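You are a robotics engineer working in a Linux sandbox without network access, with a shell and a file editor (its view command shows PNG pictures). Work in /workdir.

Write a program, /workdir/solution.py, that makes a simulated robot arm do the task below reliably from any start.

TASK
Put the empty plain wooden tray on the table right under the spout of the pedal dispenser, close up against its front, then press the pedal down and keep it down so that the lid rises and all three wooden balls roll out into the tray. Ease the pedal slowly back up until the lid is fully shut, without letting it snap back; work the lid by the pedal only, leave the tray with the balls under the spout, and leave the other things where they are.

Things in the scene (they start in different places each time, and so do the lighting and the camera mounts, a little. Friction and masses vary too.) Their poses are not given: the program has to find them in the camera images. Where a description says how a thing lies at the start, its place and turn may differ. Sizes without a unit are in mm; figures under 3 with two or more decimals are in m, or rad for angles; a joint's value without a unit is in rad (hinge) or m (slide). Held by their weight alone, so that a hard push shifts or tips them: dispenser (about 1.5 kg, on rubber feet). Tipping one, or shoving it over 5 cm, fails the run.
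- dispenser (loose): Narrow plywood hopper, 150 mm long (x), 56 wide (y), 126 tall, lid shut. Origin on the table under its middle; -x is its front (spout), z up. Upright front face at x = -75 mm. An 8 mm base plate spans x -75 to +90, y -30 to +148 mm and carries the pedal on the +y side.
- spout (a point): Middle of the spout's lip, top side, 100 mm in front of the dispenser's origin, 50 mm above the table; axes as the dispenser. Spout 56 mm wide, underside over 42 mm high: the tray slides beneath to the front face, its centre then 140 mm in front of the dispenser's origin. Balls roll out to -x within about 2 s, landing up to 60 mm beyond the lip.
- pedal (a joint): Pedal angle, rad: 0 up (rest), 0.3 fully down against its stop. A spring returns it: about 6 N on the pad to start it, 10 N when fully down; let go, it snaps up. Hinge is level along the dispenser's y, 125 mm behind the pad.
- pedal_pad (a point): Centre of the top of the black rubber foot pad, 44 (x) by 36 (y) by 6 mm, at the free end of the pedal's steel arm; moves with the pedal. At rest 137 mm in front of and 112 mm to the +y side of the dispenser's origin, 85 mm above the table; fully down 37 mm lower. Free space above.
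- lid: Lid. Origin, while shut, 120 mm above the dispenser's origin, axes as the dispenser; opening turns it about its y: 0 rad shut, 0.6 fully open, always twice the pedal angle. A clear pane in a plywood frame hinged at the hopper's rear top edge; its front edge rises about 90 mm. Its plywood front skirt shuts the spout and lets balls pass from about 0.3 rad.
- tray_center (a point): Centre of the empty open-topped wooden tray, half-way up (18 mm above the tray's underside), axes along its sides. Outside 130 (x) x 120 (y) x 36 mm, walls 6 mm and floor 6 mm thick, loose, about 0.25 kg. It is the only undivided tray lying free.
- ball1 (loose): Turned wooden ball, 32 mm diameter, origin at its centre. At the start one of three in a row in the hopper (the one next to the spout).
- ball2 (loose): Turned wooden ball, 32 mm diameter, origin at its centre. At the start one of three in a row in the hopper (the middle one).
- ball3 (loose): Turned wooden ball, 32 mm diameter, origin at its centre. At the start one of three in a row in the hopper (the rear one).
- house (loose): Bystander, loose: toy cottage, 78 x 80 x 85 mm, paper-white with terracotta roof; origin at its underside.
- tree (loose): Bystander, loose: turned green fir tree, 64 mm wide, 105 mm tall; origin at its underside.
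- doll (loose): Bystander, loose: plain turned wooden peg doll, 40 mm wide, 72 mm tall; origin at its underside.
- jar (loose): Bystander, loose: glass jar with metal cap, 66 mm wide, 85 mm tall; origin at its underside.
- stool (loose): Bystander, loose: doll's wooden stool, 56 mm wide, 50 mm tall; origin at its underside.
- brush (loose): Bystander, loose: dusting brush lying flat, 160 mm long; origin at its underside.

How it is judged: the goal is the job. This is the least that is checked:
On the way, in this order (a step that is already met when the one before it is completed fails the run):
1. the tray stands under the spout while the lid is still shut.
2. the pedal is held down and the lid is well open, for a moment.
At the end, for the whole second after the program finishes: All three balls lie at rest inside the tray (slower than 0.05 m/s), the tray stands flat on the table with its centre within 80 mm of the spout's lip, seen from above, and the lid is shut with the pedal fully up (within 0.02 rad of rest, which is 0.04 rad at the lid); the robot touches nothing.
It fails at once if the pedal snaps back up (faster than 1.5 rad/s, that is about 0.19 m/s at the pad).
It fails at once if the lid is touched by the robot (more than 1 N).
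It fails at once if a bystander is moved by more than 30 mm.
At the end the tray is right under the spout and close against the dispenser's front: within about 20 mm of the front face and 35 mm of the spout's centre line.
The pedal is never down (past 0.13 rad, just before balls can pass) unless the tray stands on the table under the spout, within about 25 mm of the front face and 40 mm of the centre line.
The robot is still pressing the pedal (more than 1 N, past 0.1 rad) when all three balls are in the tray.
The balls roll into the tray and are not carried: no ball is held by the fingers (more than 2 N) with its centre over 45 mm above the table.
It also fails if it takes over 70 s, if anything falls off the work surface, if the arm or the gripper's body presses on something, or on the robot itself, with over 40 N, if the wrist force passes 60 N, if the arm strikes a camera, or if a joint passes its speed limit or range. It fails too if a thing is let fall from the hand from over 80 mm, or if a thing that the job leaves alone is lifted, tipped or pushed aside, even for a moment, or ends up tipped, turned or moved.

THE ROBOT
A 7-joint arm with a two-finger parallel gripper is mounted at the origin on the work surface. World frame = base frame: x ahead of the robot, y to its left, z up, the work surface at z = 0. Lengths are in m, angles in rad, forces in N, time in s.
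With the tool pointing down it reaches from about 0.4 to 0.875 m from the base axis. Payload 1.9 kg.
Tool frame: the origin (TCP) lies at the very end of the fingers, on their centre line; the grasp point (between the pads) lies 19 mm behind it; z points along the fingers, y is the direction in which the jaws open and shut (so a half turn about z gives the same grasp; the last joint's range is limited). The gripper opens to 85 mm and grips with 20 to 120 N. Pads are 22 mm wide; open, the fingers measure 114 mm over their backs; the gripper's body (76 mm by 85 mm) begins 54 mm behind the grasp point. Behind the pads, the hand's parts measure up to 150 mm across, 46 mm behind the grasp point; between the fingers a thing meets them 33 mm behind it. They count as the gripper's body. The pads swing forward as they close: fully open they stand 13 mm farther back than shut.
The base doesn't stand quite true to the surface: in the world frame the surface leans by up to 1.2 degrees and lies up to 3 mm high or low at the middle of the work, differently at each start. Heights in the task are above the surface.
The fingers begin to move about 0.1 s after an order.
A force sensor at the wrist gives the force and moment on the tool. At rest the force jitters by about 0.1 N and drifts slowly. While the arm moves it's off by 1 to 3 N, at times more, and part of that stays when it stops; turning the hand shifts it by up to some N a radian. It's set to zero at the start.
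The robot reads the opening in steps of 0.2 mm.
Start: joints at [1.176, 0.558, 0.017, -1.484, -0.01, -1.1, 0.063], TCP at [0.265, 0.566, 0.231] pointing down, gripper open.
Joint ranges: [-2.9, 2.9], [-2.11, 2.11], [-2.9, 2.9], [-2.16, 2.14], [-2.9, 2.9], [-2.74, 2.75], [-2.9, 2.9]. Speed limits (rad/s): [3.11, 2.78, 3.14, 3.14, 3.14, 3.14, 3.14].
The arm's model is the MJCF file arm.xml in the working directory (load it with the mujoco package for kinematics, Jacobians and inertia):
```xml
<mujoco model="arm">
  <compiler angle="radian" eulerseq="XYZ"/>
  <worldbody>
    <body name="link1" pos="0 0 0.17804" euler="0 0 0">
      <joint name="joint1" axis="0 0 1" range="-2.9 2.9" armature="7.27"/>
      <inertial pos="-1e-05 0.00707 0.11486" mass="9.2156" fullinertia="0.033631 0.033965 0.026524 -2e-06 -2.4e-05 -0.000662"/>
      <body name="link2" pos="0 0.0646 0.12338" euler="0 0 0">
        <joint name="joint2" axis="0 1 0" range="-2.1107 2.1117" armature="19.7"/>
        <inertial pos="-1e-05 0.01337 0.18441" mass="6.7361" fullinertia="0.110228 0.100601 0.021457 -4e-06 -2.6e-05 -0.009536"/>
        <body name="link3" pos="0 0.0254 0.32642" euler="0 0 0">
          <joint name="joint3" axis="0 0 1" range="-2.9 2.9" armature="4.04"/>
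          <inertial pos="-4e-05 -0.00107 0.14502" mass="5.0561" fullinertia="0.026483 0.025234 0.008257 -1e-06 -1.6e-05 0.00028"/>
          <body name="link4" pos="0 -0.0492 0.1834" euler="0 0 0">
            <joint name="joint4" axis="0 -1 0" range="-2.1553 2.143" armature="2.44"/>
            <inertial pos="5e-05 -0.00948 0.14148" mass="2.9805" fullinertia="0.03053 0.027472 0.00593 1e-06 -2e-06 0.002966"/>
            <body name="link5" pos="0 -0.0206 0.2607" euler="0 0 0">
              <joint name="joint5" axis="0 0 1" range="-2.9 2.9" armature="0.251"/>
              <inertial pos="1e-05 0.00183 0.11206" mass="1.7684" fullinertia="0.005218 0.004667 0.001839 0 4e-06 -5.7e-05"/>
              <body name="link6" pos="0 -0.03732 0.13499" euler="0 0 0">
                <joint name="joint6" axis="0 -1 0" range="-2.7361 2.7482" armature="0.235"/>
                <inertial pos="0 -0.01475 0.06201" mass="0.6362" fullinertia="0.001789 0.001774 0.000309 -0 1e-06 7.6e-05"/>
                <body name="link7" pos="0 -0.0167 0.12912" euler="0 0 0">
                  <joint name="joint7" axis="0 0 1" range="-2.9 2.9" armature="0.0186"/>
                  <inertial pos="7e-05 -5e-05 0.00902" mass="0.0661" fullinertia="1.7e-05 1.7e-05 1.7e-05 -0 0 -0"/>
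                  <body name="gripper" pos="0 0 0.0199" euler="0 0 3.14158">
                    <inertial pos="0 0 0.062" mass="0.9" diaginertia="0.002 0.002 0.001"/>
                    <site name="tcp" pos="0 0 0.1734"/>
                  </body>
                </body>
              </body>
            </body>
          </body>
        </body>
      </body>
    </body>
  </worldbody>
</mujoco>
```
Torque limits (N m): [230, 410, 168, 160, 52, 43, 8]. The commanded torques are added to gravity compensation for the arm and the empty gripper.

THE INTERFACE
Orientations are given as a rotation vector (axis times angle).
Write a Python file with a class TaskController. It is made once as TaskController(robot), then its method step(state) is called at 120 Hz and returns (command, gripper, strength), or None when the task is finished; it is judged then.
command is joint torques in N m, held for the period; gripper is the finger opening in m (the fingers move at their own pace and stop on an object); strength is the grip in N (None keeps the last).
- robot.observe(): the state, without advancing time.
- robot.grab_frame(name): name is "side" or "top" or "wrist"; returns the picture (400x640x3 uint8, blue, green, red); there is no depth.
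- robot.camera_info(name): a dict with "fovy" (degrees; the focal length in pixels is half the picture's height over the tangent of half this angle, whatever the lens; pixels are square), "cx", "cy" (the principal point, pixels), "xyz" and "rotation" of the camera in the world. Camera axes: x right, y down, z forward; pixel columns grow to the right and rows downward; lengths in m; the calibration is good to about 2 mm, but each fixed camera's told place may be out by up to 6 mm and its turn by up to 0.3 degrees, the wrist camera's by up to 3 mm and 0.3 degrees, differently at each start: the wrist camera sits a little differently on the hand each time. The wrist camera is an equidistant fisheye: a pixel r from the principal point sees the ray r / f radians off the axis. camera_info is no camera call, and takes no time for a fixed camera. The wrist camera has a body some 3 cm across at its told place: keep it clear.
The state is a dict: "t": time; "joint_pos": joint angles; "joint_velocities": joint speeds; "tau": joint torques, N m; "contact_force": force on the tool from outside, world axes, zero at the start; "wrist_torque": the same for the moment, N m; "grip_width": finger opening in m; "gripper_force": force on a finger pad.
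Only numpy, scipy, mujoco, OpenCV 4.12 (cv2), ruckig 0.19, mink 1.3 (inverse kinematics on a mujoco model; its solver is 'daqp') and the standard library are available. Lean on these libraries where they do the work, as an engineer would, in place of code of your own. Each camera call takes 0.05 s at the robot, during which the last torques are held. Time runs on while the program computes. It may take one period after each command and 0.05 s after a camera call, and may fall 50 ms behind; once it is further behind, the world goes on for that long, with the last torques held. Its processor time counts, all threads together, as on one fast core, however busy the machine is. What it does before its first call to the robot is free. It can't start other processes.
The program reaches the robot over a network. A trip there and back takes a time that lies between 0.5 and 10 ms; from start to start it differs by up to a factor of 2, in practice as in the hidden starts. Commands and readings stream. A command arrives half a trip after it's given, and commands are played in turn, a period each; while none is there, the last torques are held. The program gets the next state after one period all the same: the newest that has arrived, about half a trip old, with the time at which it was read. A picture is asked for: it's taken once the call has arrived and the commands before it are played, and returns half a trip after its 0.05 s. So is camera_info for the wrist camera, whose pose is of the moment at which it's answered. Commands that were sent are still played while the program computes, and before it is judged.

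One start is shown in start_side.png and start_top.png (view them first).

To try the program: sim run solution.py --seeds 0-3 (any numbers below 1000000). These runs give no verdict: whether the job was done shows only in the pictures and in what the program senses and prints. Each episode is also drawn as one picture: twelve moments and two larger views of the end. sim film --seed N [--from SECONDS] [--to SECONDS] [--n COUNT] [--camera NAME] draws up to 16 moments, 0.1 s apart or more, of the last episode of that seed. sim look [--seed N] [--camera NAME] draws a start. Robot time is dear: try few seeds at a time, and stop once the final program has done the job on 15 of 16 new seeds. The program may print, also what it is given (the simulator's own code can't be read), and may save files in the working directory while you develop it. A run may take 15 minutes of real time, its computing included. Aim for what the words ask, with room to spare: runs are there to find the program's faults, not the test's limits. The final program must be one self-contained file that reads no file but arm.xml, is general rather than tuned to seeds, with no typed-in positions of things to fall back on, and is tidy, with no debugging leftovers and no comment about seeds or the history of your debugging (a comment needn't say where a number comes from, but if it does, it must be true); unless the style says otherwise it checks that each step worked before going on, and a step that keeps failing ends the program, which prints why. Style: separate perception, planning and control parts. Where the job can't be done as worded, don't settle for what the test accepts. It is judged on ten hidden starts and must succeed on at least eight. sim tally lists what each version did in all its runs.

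View /workdir/start_side.png

View /workdir/start_top.png

```bash
cd /workdir; ls -la; cat arm.xml | head -5; sim --help; nproc; python -V
```

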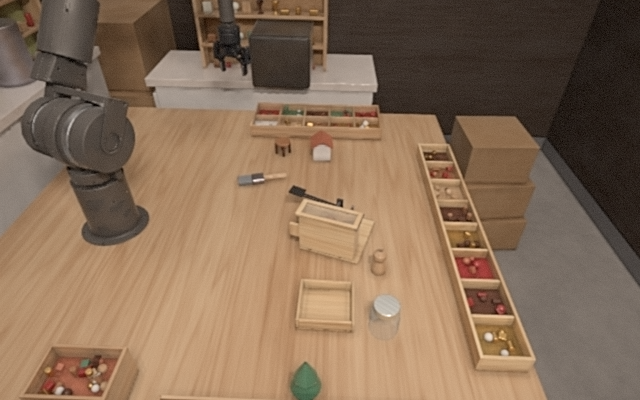

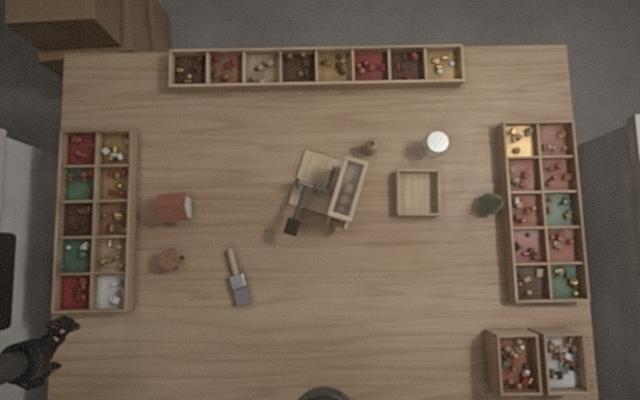

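```text
total 728
drwxr-xr-x  3 agent agent   4096 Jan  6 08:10 .
drwxr-xr-x 23 root  root    4096 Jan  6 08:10 ..
-rw-r--r--  1 agent agent   2421 Jan  1  1970 arm.xml
drwxr-xr-x  2 agent agent   4096 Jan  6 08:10 pics
-rw-r--r--  1 agent agent 362613 Jan  1  1970 start_side.png
-rw-r--r--  1 agent agent 360570 Jan  1  1970 start_top.png
<mujoco model="arm">
  <compiler angle="radian" eulerseq="XYZ"/>
  <worldbody>
    <body name="link1" pos="0 0 0.17804" euler="0 0 0">
      <joint name="joint1" axis="0 0 1" range="-2.9 2.9" armature="7.27"/>
usage: sim [-h] {run,look,film,tally} ...

positional arguments:
  {run,look,film,tally}

options:
  -h, --help            show this help message and exit
4
Python 3.13.15
```

```bash
cd /workdir; for c in run look film tally; do sim $c --help; done; ls pics; sim look --seed 1; sim look --seed 2 --camera wrist; ls pics
```

```text
usage: sim run [-h] [--seeds SEEDS] [--film] program

positional arguments:
  program

options:
  -h, --help     show this help message and exit
  --seeds SEEDS
  --film
usage: sim look [-h] [--seed SEED] [--camera CAMERA]

options:
  -h, --help       show this help message and exit
  --seed SEED
  --camera CAMERA
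usage: sim film [-h] [--seed SEED] [--from START] [--to STOP] [--n N]
                [--camera CAMERA]

options:
  -h, --help       show this help message and exit
  --seed SEED
  --from START
  --to STOP
  --n N
  --camera CAMERA
usage: sim tally [-h] [program]

positional arguments:
  program

options:
  -h, --help  show this help message and exit
picture: /workdir/pics/look_1.png
picture: /workdir/pics/look_2.png
look_1.png
look_2.png
```

View /workdir/pics/look_1.png

View /workdir/pics/look_2.png

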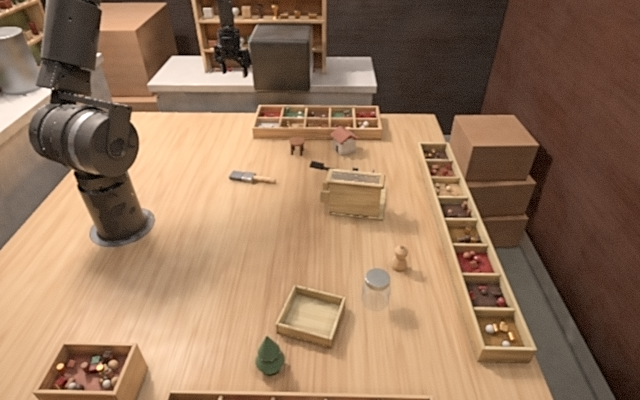

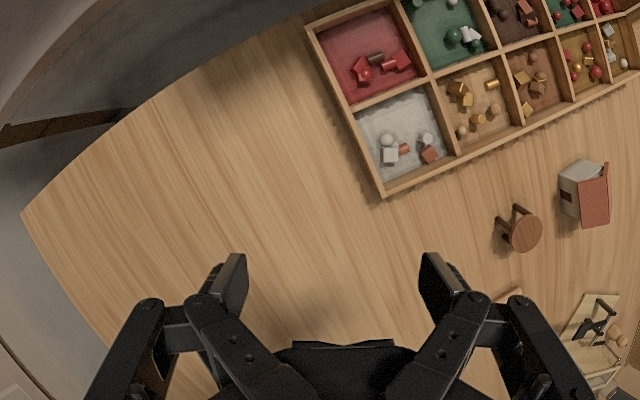

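```bash
cd /workdir; mkdir -p data; for s in $(seq 0 11); do for c in top side; do sim look --seed $s --camera $c >/dev/null; cp pics/look_$s.png data/look_${c}_$s.png; done; done
python -c "
import cv2,numpy as np
for c in ['top','side']:
  im=[cv2.imread(f'data/look_{c}_{s}.png') for s in range(12)]
  print(im[0].shape)
  cv2.imwrite(f'pics/m_{c}.png',np.vstack([np.hstack(im[i*3:i*3+3]) for i in range(4)]))
"
```

View /workdir/pics/m_top.png

View /workdir/pics/m_side.png

```text
cp: cannot stat 'pics/look_0.png': No such file or directory
cp: cannot stat 'pics/look_0.png': No such file or directory
[ WARN:0@0.015] global loadsave.cpp:275 findDecoder imread_('data/look_top_0.png'): can't open/read file: check file path/integrity
Traceback (most recent call last):
  File "<string>", line 5, in <module>
    print(im[0].shape)
          ^^^^^^^^^^^
AttributeError: 'NoneType' object has no attribute 'shape'
```

```text
The path /workdir/pics/m_top.png does not exist. Please provide a valid path.
```

```text
The path /workdir/pics/m_side.png does not exist. Please provide a valid path.
```

```bash
cd /workdir; sim look --seed 0 --camera top; ls pics data; sim look --seed 12 --camera top;cp pics/look_12.png data/look_top_12.png; sim look --seed 12 --camera side;cp pics/look_12.png data/look_side_12.png
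python -c "
import cv2,numpy as np
for c in ['top','side']:
  im=[cv2.imread(f'data/look_{c}_{s}.png') for s in range(1,13)]
  print(im[0].shape)
  cv2.imwrite(f'pics/m_{c}.png',np.vstack([np.hstack(im[i*3:i*3+3]) for i in range(4)]))
"
```

View /workdir/pics/m_top.png

View /workdir/pics/m_side.png

```text
picture: /workdir/pics/look_27.png
data:
look_side_1.png
look_side_10.png
look_side_11.png
look_side_2.png
look_side_3.png
look_side_4.png
look_side_5.png
look_side_6.png
look_side_7.png
look_side_8.png
look_side_9.png
look_top_1.png
look_top_10.png
look_top_11.png
look_top_2.png
look_top_3.png
look_top_4.png
look_top_5.png
look_top_6.png
look_top_7.png
look_top_8.png
look_top_9.png

pics:
look_1.png
look_10.png
look_11.png
look_12.png
look_13.png
look_14.png
look_15.png
look_16.png
look_17.png
look_18.png
look_19.png
look_2.png
look_20.png
look_21.png
look_22.png
look_23.png
look_24.png
look_25.png
look_26.png
look_27.png
look_3.png
look_4.png
look_5.png
look_6.png
look_7.png
look_8.png
look_9.png
picture: /workdir/pics/look_28.png
picture: /workdir/pics/look_29.png
(400, 640, 3)
(400, 640, 3)
```

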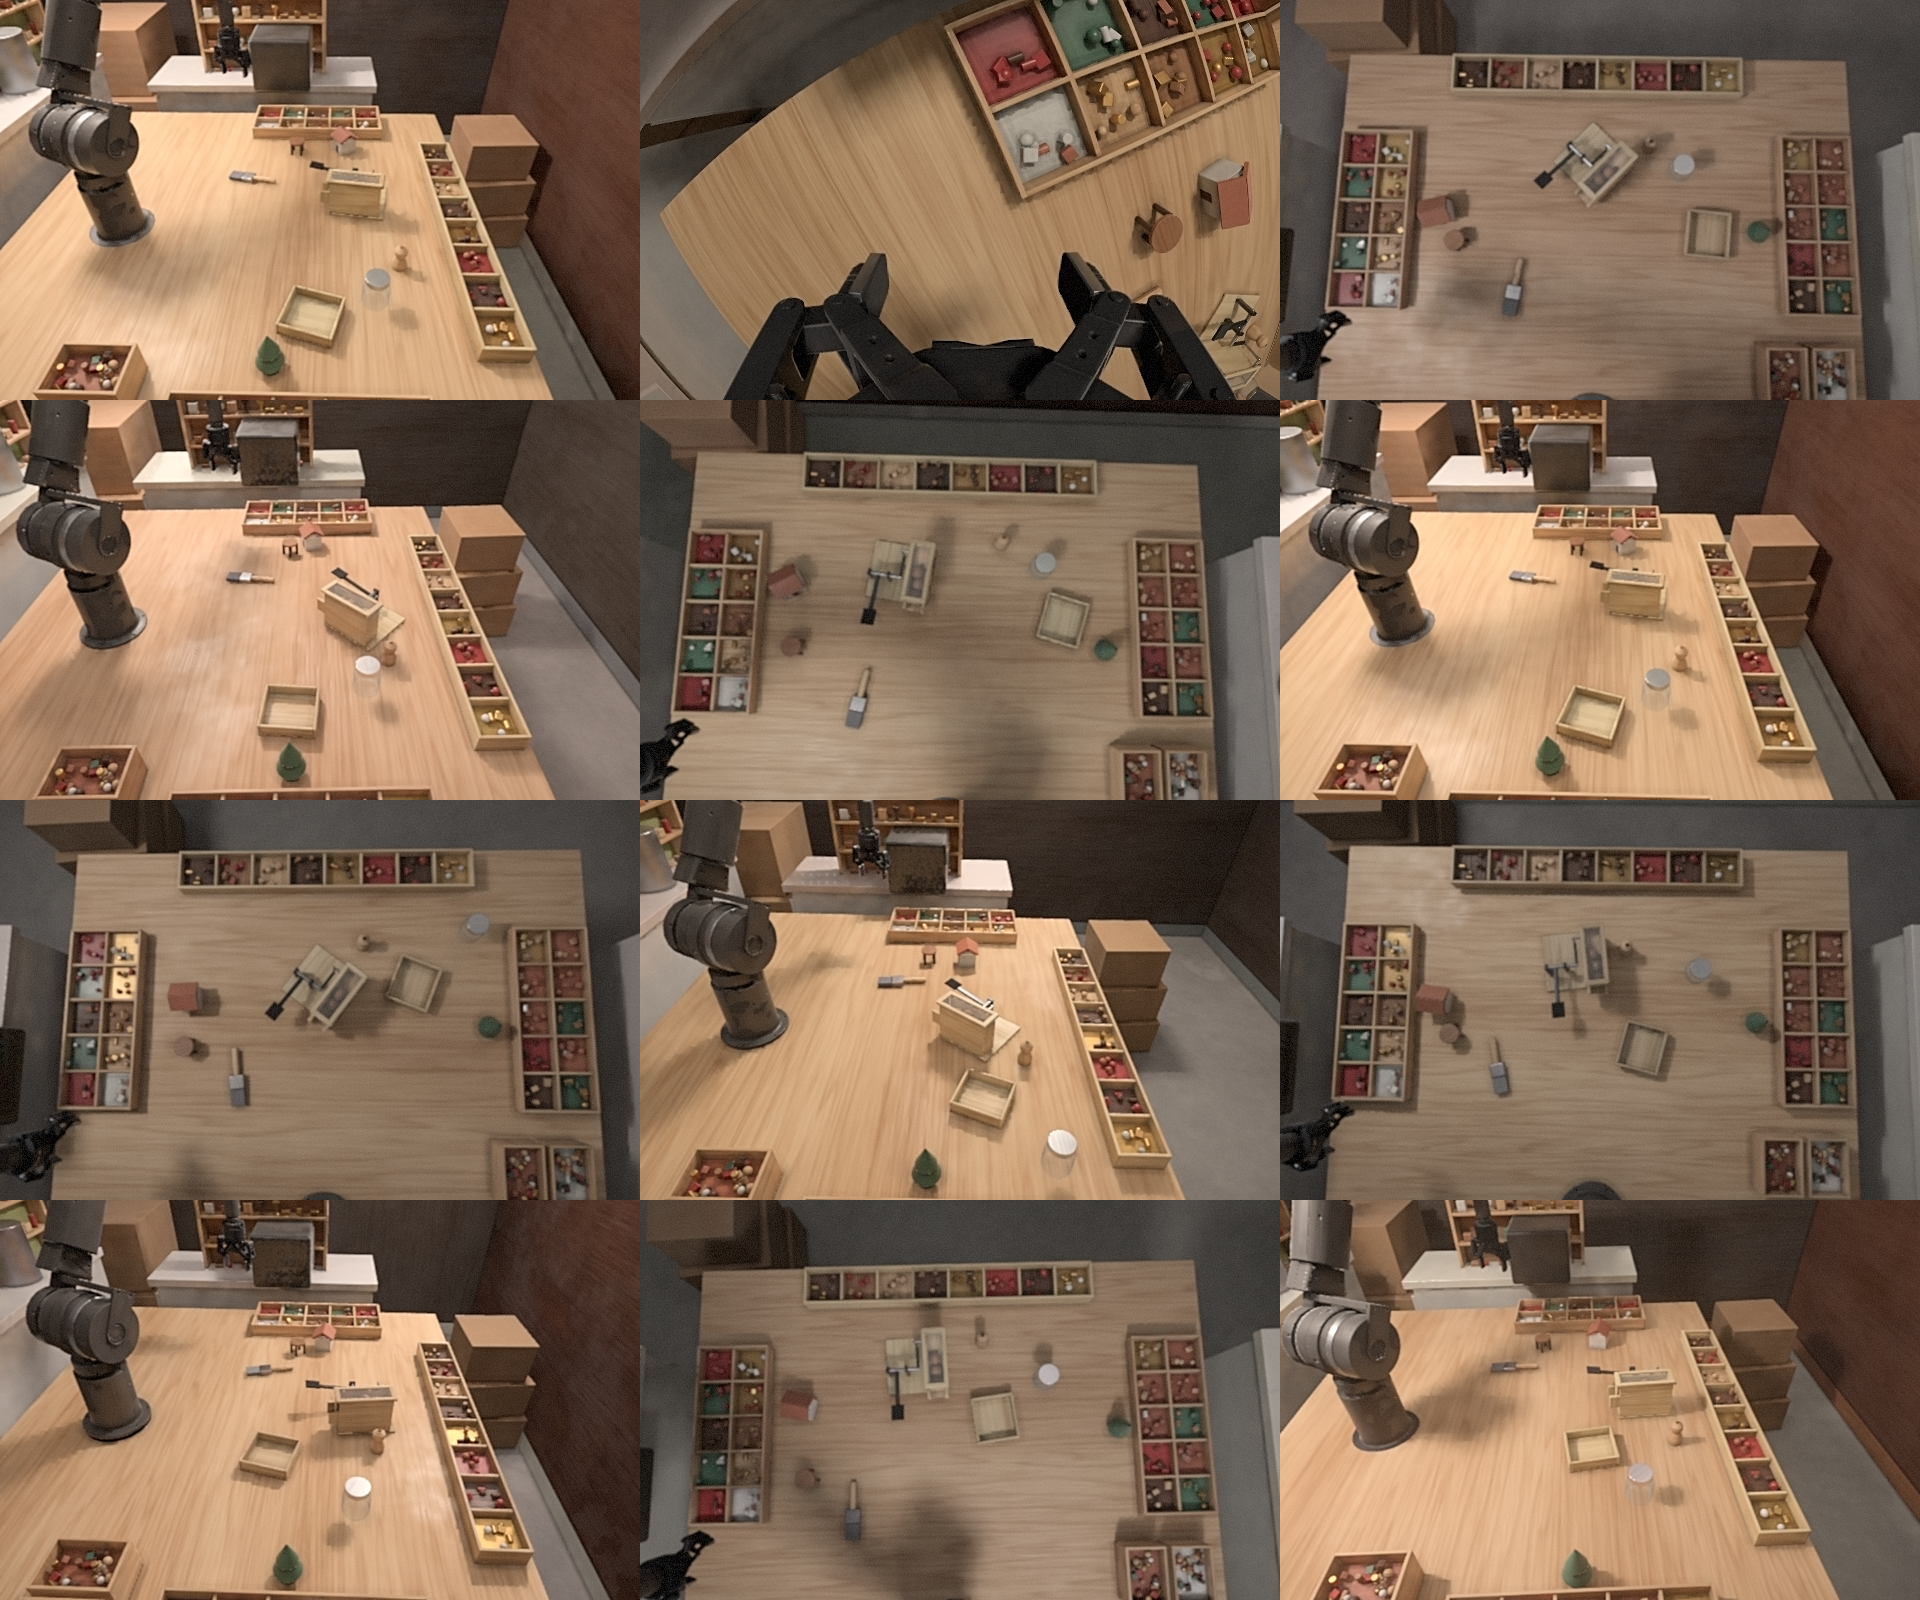

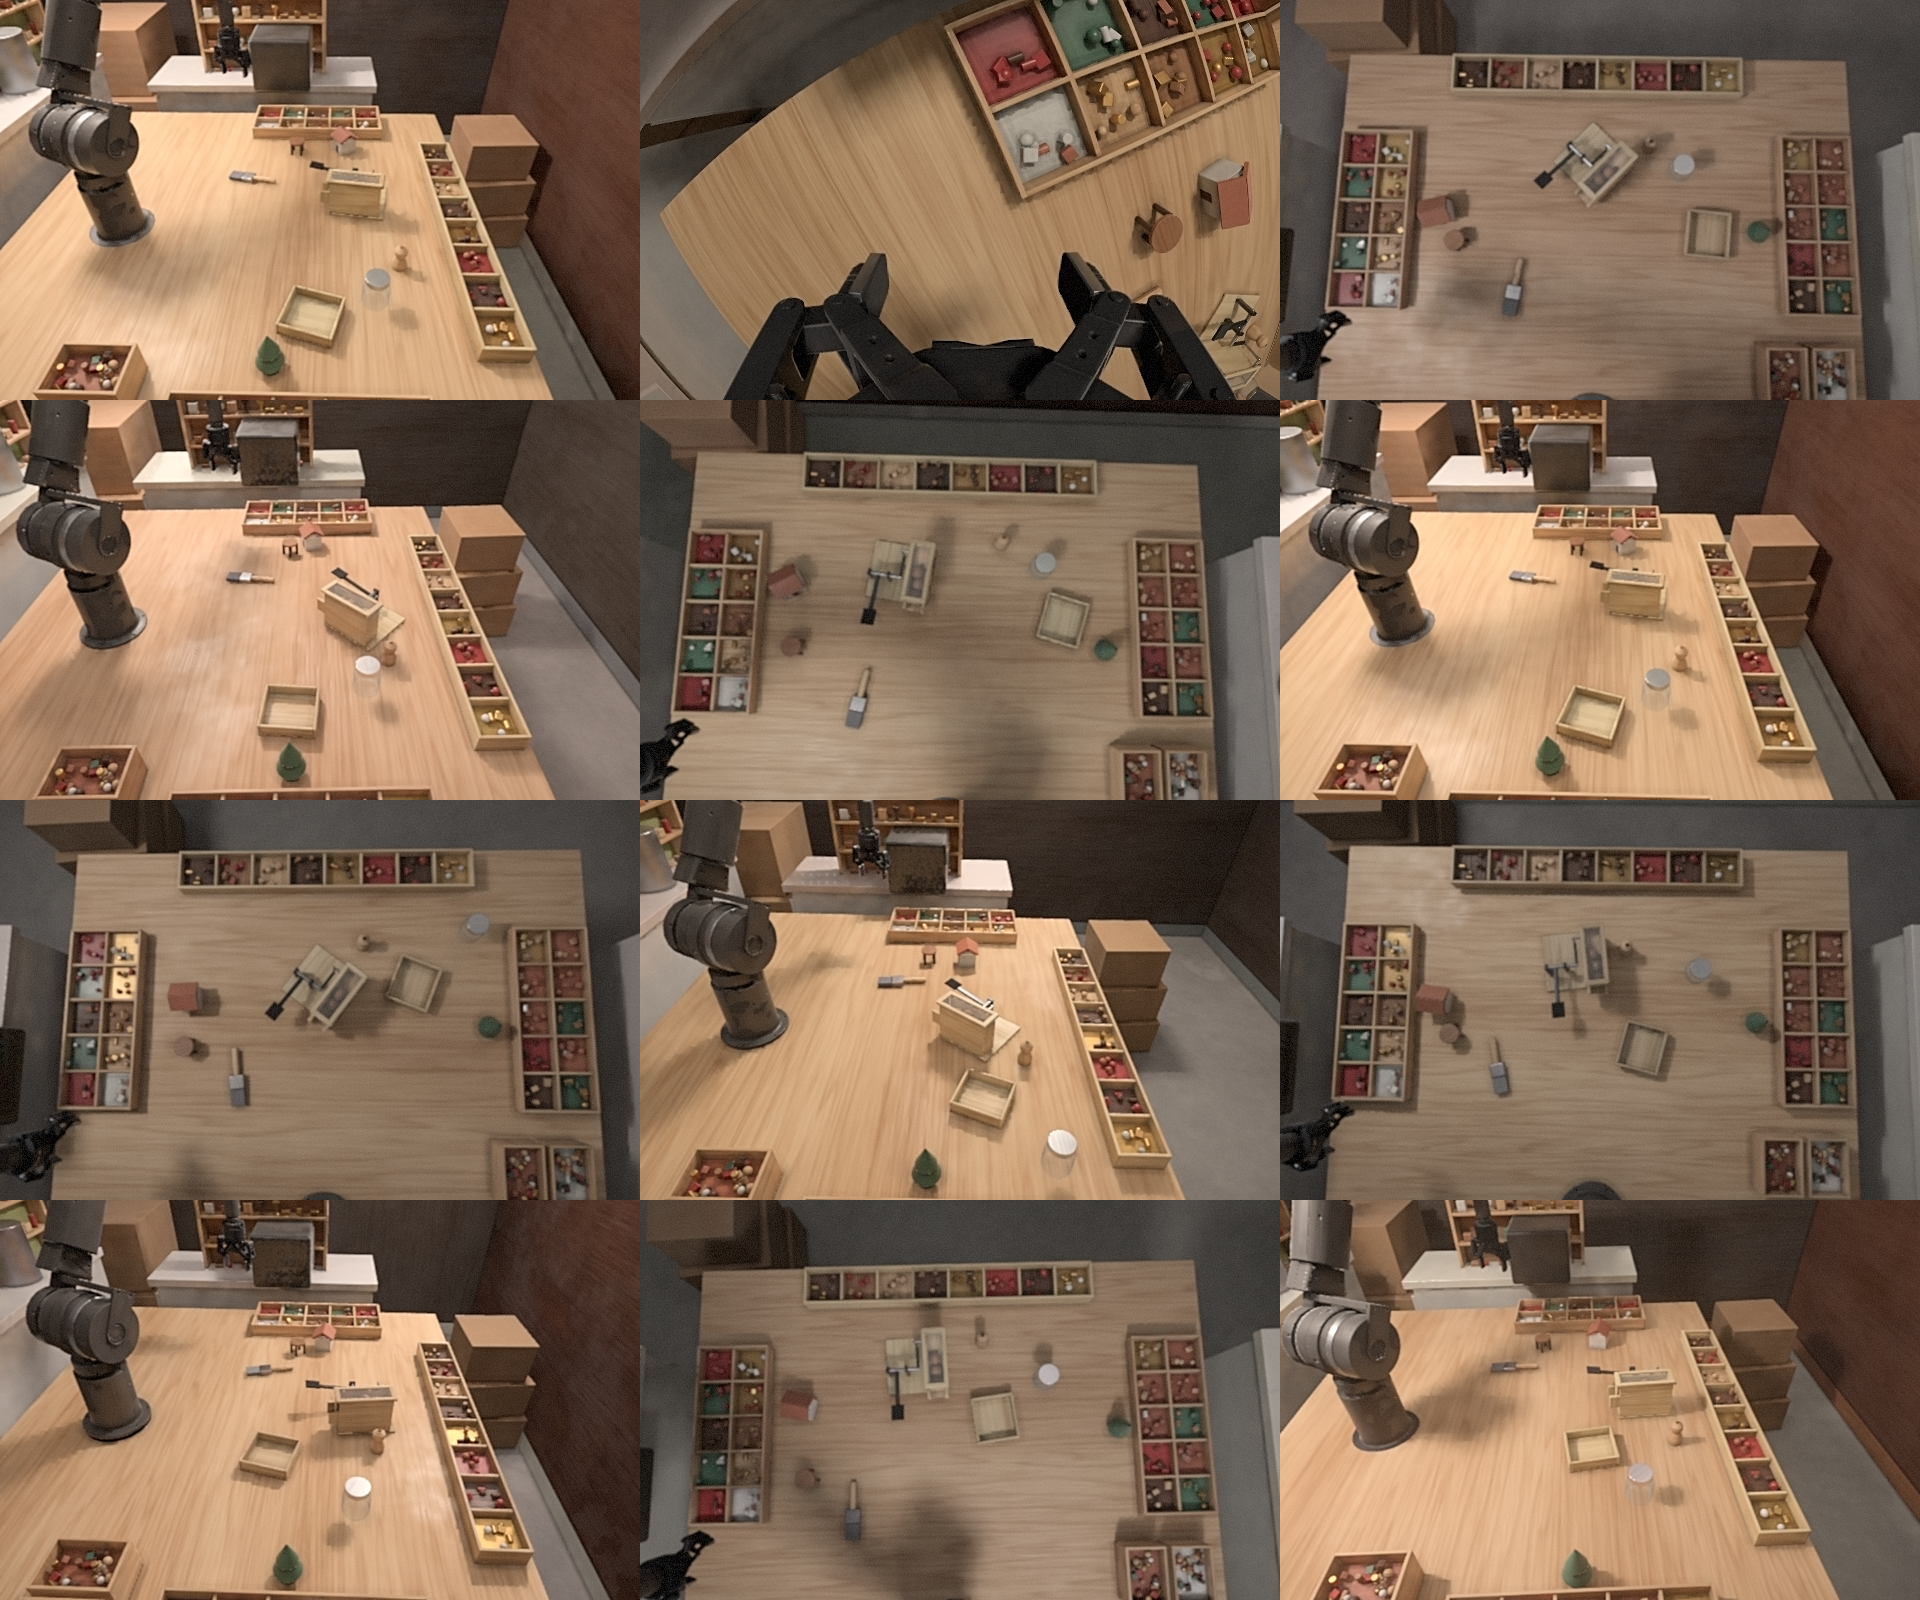

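```bash
cd /workdir; rm -f data/*; cat > cap.py <<'E'
import numpy as np, mujoco, mink, ruckig, cv2, pickle, time, os
from scipy.spatial.transform import Rotation as Rot
DT=1/120
def down(yaw): return Rot.from_euler('z',yaw).as_matrix()@np.diag([-1.,1,-1])
class TaskController:
    def __init__(s,robot):
        s.m=mujoco.MjModel.from_xml_path('arm.xml'); s.m.opt.gravity[:]=0; s.d=mujoco.MjData(s.m)
        s.cfg=mink.Configuration(s.m); s.ft=mink.FrameTask('tcp','site',1.0,0.5,lm_damping=1e-6)
        s.post=mink.PostureTask(s.m,np.array([0,0,.02,0,0.0,0,0]));s.post.set_target(np.zeros(7))
        s.r=robot; s.st=robot.observe(); s.q=np.array(s.st['joint_pos']); s.v=np.zeros(7); s.a=np.zeros(7); s.I=np.zeros(7)
        s.g=s.run(); s.log=[]; s.shots=[]; s.w=0.085
    def ik(s,p,R,q):
        s.cfg.update(q); s.ft.set_target(mink.SE3.from_rotation_and_translation(mink.SO3.from_matrix(R),np.array(p,float)))
        for i in range(30):
            v=mink.solve_ik(s.cfg,[s.ft,s.post],1.,'daqp',damping=1e-3*(10 if i<10 else .1)); s.cfg.integrate_inplace(v,1.)
        return s.cfg.q.copy()
    def fk(s,q):
        s.cfg.update(np.array(q)); return s.cfg.get_transform_frame_to_world('tcp','site').as_matrix()
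    def go(s,q):
        o=ruckig.Ruckig(7,DT);i=ruckig.InputParameter(7);T=ruckig.Trajectory(7)
        i.current_position=s.q;i.target_position=q;i.max_velocity=[1.]*6+[1.8];i.max_acceleration=[2.]*6+[4];i.max_jerk=[10.]*6+[20]
        o.calculate(i,T)
        for t in np.arange(0,T.duration+.4,DT):
            s.q,s.v,s.a=map(np.array,T.at_time(min(t,T.duration))); yield
    def shot(s,n):
        im=s.r.grab_frame(n); inf=s.r.camera_info(n)
        s.shots.append(dict(name=n,im=im,info=inf,T=s.fk(s.st['joint_pos'])))
    def run(s):
        for n in ['top','side','wrist']:
            s.shot(n); yield
        T=s.shots[-1]['T']; inf=s.shots[-1]['info']; print(T, [x['info'] for x in s.shots])
        print('cam in tool',T[:3,:3].T@(np.array(inf['xyz'])-T[:3,3]), T[:3,:3].T@Rot.from_rotvec(inf['rotation']).as_matrix())
        for p,y in [((.5,.08,.22),0),((.62,0,.22),0),((.52,-.15,.2),0),((.55,-.28,.16),0)]:
            q=s.ik(p,down(y),s.q); print(q.round(2)); yield from s.go(q)
            print('err',(s.fk(s.st['joint_pos'])-s.fk(q))[:3,3]*1e3, s.st['contact_force'])
            s.shot('wrist'); yield
        pickle.dump((s.shots,s.log),open(f'data/cap_{int(time.time()*1e3)}.pk','wb'))
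    def step(s,st):
        s.st=st
        try: next(s.g)
        except StopIteration: return None
        q=np.array(st['joint_pos']);v=np.array(st['joint_velocities'])
        s.d.qpos[:]=q;s.d.qvel[:]=s.v
        mujoco.mj_forward(s.m,s.d); M=np.zeros((7,7)); 
        for k in range(7): mujoco.mj_mulM(s.m,s.d,M[k],np.eye(7)[k])
        e=s.q-q; w=np.array([20,20,20,20,25,25,30.])
        s.I+=e*DT
        tau=M@(s.a+w*w*(e+3*s.I)+1.8*w*(s.v-v))+s.d.qfrc_bias
        s.log.append(np.r_[st['t'],s.q,q,s.v,v,tau,st['contact_force']])
        return tau,s.w,None
E
sim run cap.py --seeds 0-1; ls data
```

```text
seed 0: ran (9.12 s)
  peaks (forces smoothed over 0.04 s; joint_speed as a share of its limit): {'wrist_N': 1.41, 'joint_speed': 0.58}
  printed:
    [[ 4.23935743e-01  9.05691984e-01 -7.18827613e-04  2.64764987e-01]
     [ 9.05690815e-01 -4.23936351e-01 -1.45553997e-03  5.65787890e-01]
     [-1.62300804e-03 -3.39801482e-05 -9.99998682e-01  2.30405426e-01]
     [ 0.00000000e+00  0.00000000e+00  0.00000000e+00  1.00000000e+00]] [{'fovy': 49.630453853933595, 'cx': 320.85955951632064, 'cy': 203.69884197799232, 'xyz': array([ 0.45411157, -0.0335159 ,  1.2446645 ]), 'rotation': array([-2.16122409,  2.13905413, -0.12413178])}, {'fovy': 51.00420384125963, 'cx': 319.8839521863816, 'cy': 201.68529612493077, 'xyz': array([ 0.59781705, -0.92808202,  0.81295245]), 'rotation': array([-2.23854722,  0.02262993,  0.00636864])}, {'fovy': 65.70646984690485, 'cx': 319.5360392228321, 'cy': 196.32161790571502, 'xyz': array([0.29089539, 0.63633732, 0.37238531]), 'rotation': array([ 2.77951003, -0.61772106, -0.09284833])}]
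    cam in tool [ 0.07474315 -0.0062472  -0.14210116] [[ 4.63036329e-04 -9.55851388e-01 -2.93850148e-01]
     [ 9.99999826e-01  3.34866228e-04  4.86485715e-04]
     [-3.66607556e-04 -2.93850322e-01  9.55851376e-01]]
    [ 0.2   0.37  0.04 -1.84 -0.02 -0.94 -2.9 ]
    err [-0.15608421 -0.62863794 -0.1917496 ] [-2.60456802 -2.69489721 -0.3953189 ]
    [-0.2   0.51  0.38 -1.61 -0.21 -1.07 -2.9 ]
    err [ 0.78046416 -0.31052204  0.39792935] [-2.87433397 -2.16693927 -0.0513628 ]
    [-0.92  0.4   0.95 -1.98 -0.41 -0.96 -2.9 ]
    err [-0.51898353  0.01835704 -0.19451693] [-2.35366211 -2.4457401  -0.32479751]
    [-1.16  0.65  1.13 -1.86 -0.68 -1.08 -2.9 ]
    err [ 0.52345328 -0.94433215  0.25569284] [-2.42837805 -2.71176125 -0.20873933]
seed 1: ran (9.12 s)
  peaks (forces smoothed over 0.04 s; joint_speed as a share of its limit): {'wrist_N': 1.44, 'joint_speed': 0.58}
  printed:
    [[ 4.23905676e-01  9.05706050e-01 -7.27821289e-04  2.64739427e-01]
     [ 9.05704892e-01 -4.23906298e-01 -1.44849828e-03  5.65792928e-01]
     [-1.62044168e-03 -4.51646601e-05 -9.99998686e-01  2.30412585e-01]
     [ 0.00000000e+00  0.00000000e+00  0.00000000e+00  1.00000000e+00]] [{'fovy': 49.630453853933595, 'cx': 320.85955951632064, 'cy': 203.69884197799232, 'xyz': array([0.47332128, 0.00235704, 1.22610959]), 'rotation': array([-2.19189427,  2.15660353, -0.15336623])}, {'fovy': 51.00420384125963, 'cx': 319.8839521863816, 'cy': 201.68529612493077, 'xyz': array([ 0.62753377, -0.92064676,  0.81676215]), 'rotation': array([-2.23582209, -0.01506032,  0.03945499])}, {'fovy': 65.70646984690485, 'cx': 319.5360392228321, 'cy': 196.32161790571502, 'xyz': array([0.29087612, 0.63634179, 0.37239492]), 'rotation': array([ 2.77952812, -0.61768926, -0.09284869])}]
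    cam in tool [ 0.07474587 -0.00624036 -0.14210336] [[ 4.53507941e-04 -9.55853723e-01 -2.93842568e-01]
     [ 9.99999828e-01  3.24233754e-04  4.88655618e-04]
     [-3.71809612e-04 -2.93842739e-01  9.55853706e-01]]
    [ 0.2   0.37  0.04 -1.84 -0.02 -0.94 -2.9 ]
    err [-0.14256692 -0.69061389 -0.21594779] [-0.16749228  3.0721367  -0.1170203 ]
    [-0.2   0.51  0.38 -1.61 -0.21 -1.07 -2.9 ]
    err [ 0.7670249  -0.3617719   0.37309856] [-0.47447965  2.78132957 -0.03447742]
    [-0.92  0.4   0.95 -1.98 -0.41 -0.96 -2.9 ]
    err [-0.4927647   0.04109467 -0.24001827] [-0.37963699  2.90968292 -0.04750048]
    [-1.16  0.65  1.13 -1.86 -0.68 -1.08 -2.9 ]
    err [ 0.50881339 -0.97753194  0.25601314] [-0.42173063  2.82481012  0.06497883]
seed 0 drawn, picture: /workdir/pics/film_2_0.png
seed 1 drawn, picture: /workdir/pics/film_2_1.png
2 run
cap_1799223180275.pk
cap_1799223181831.pk
```

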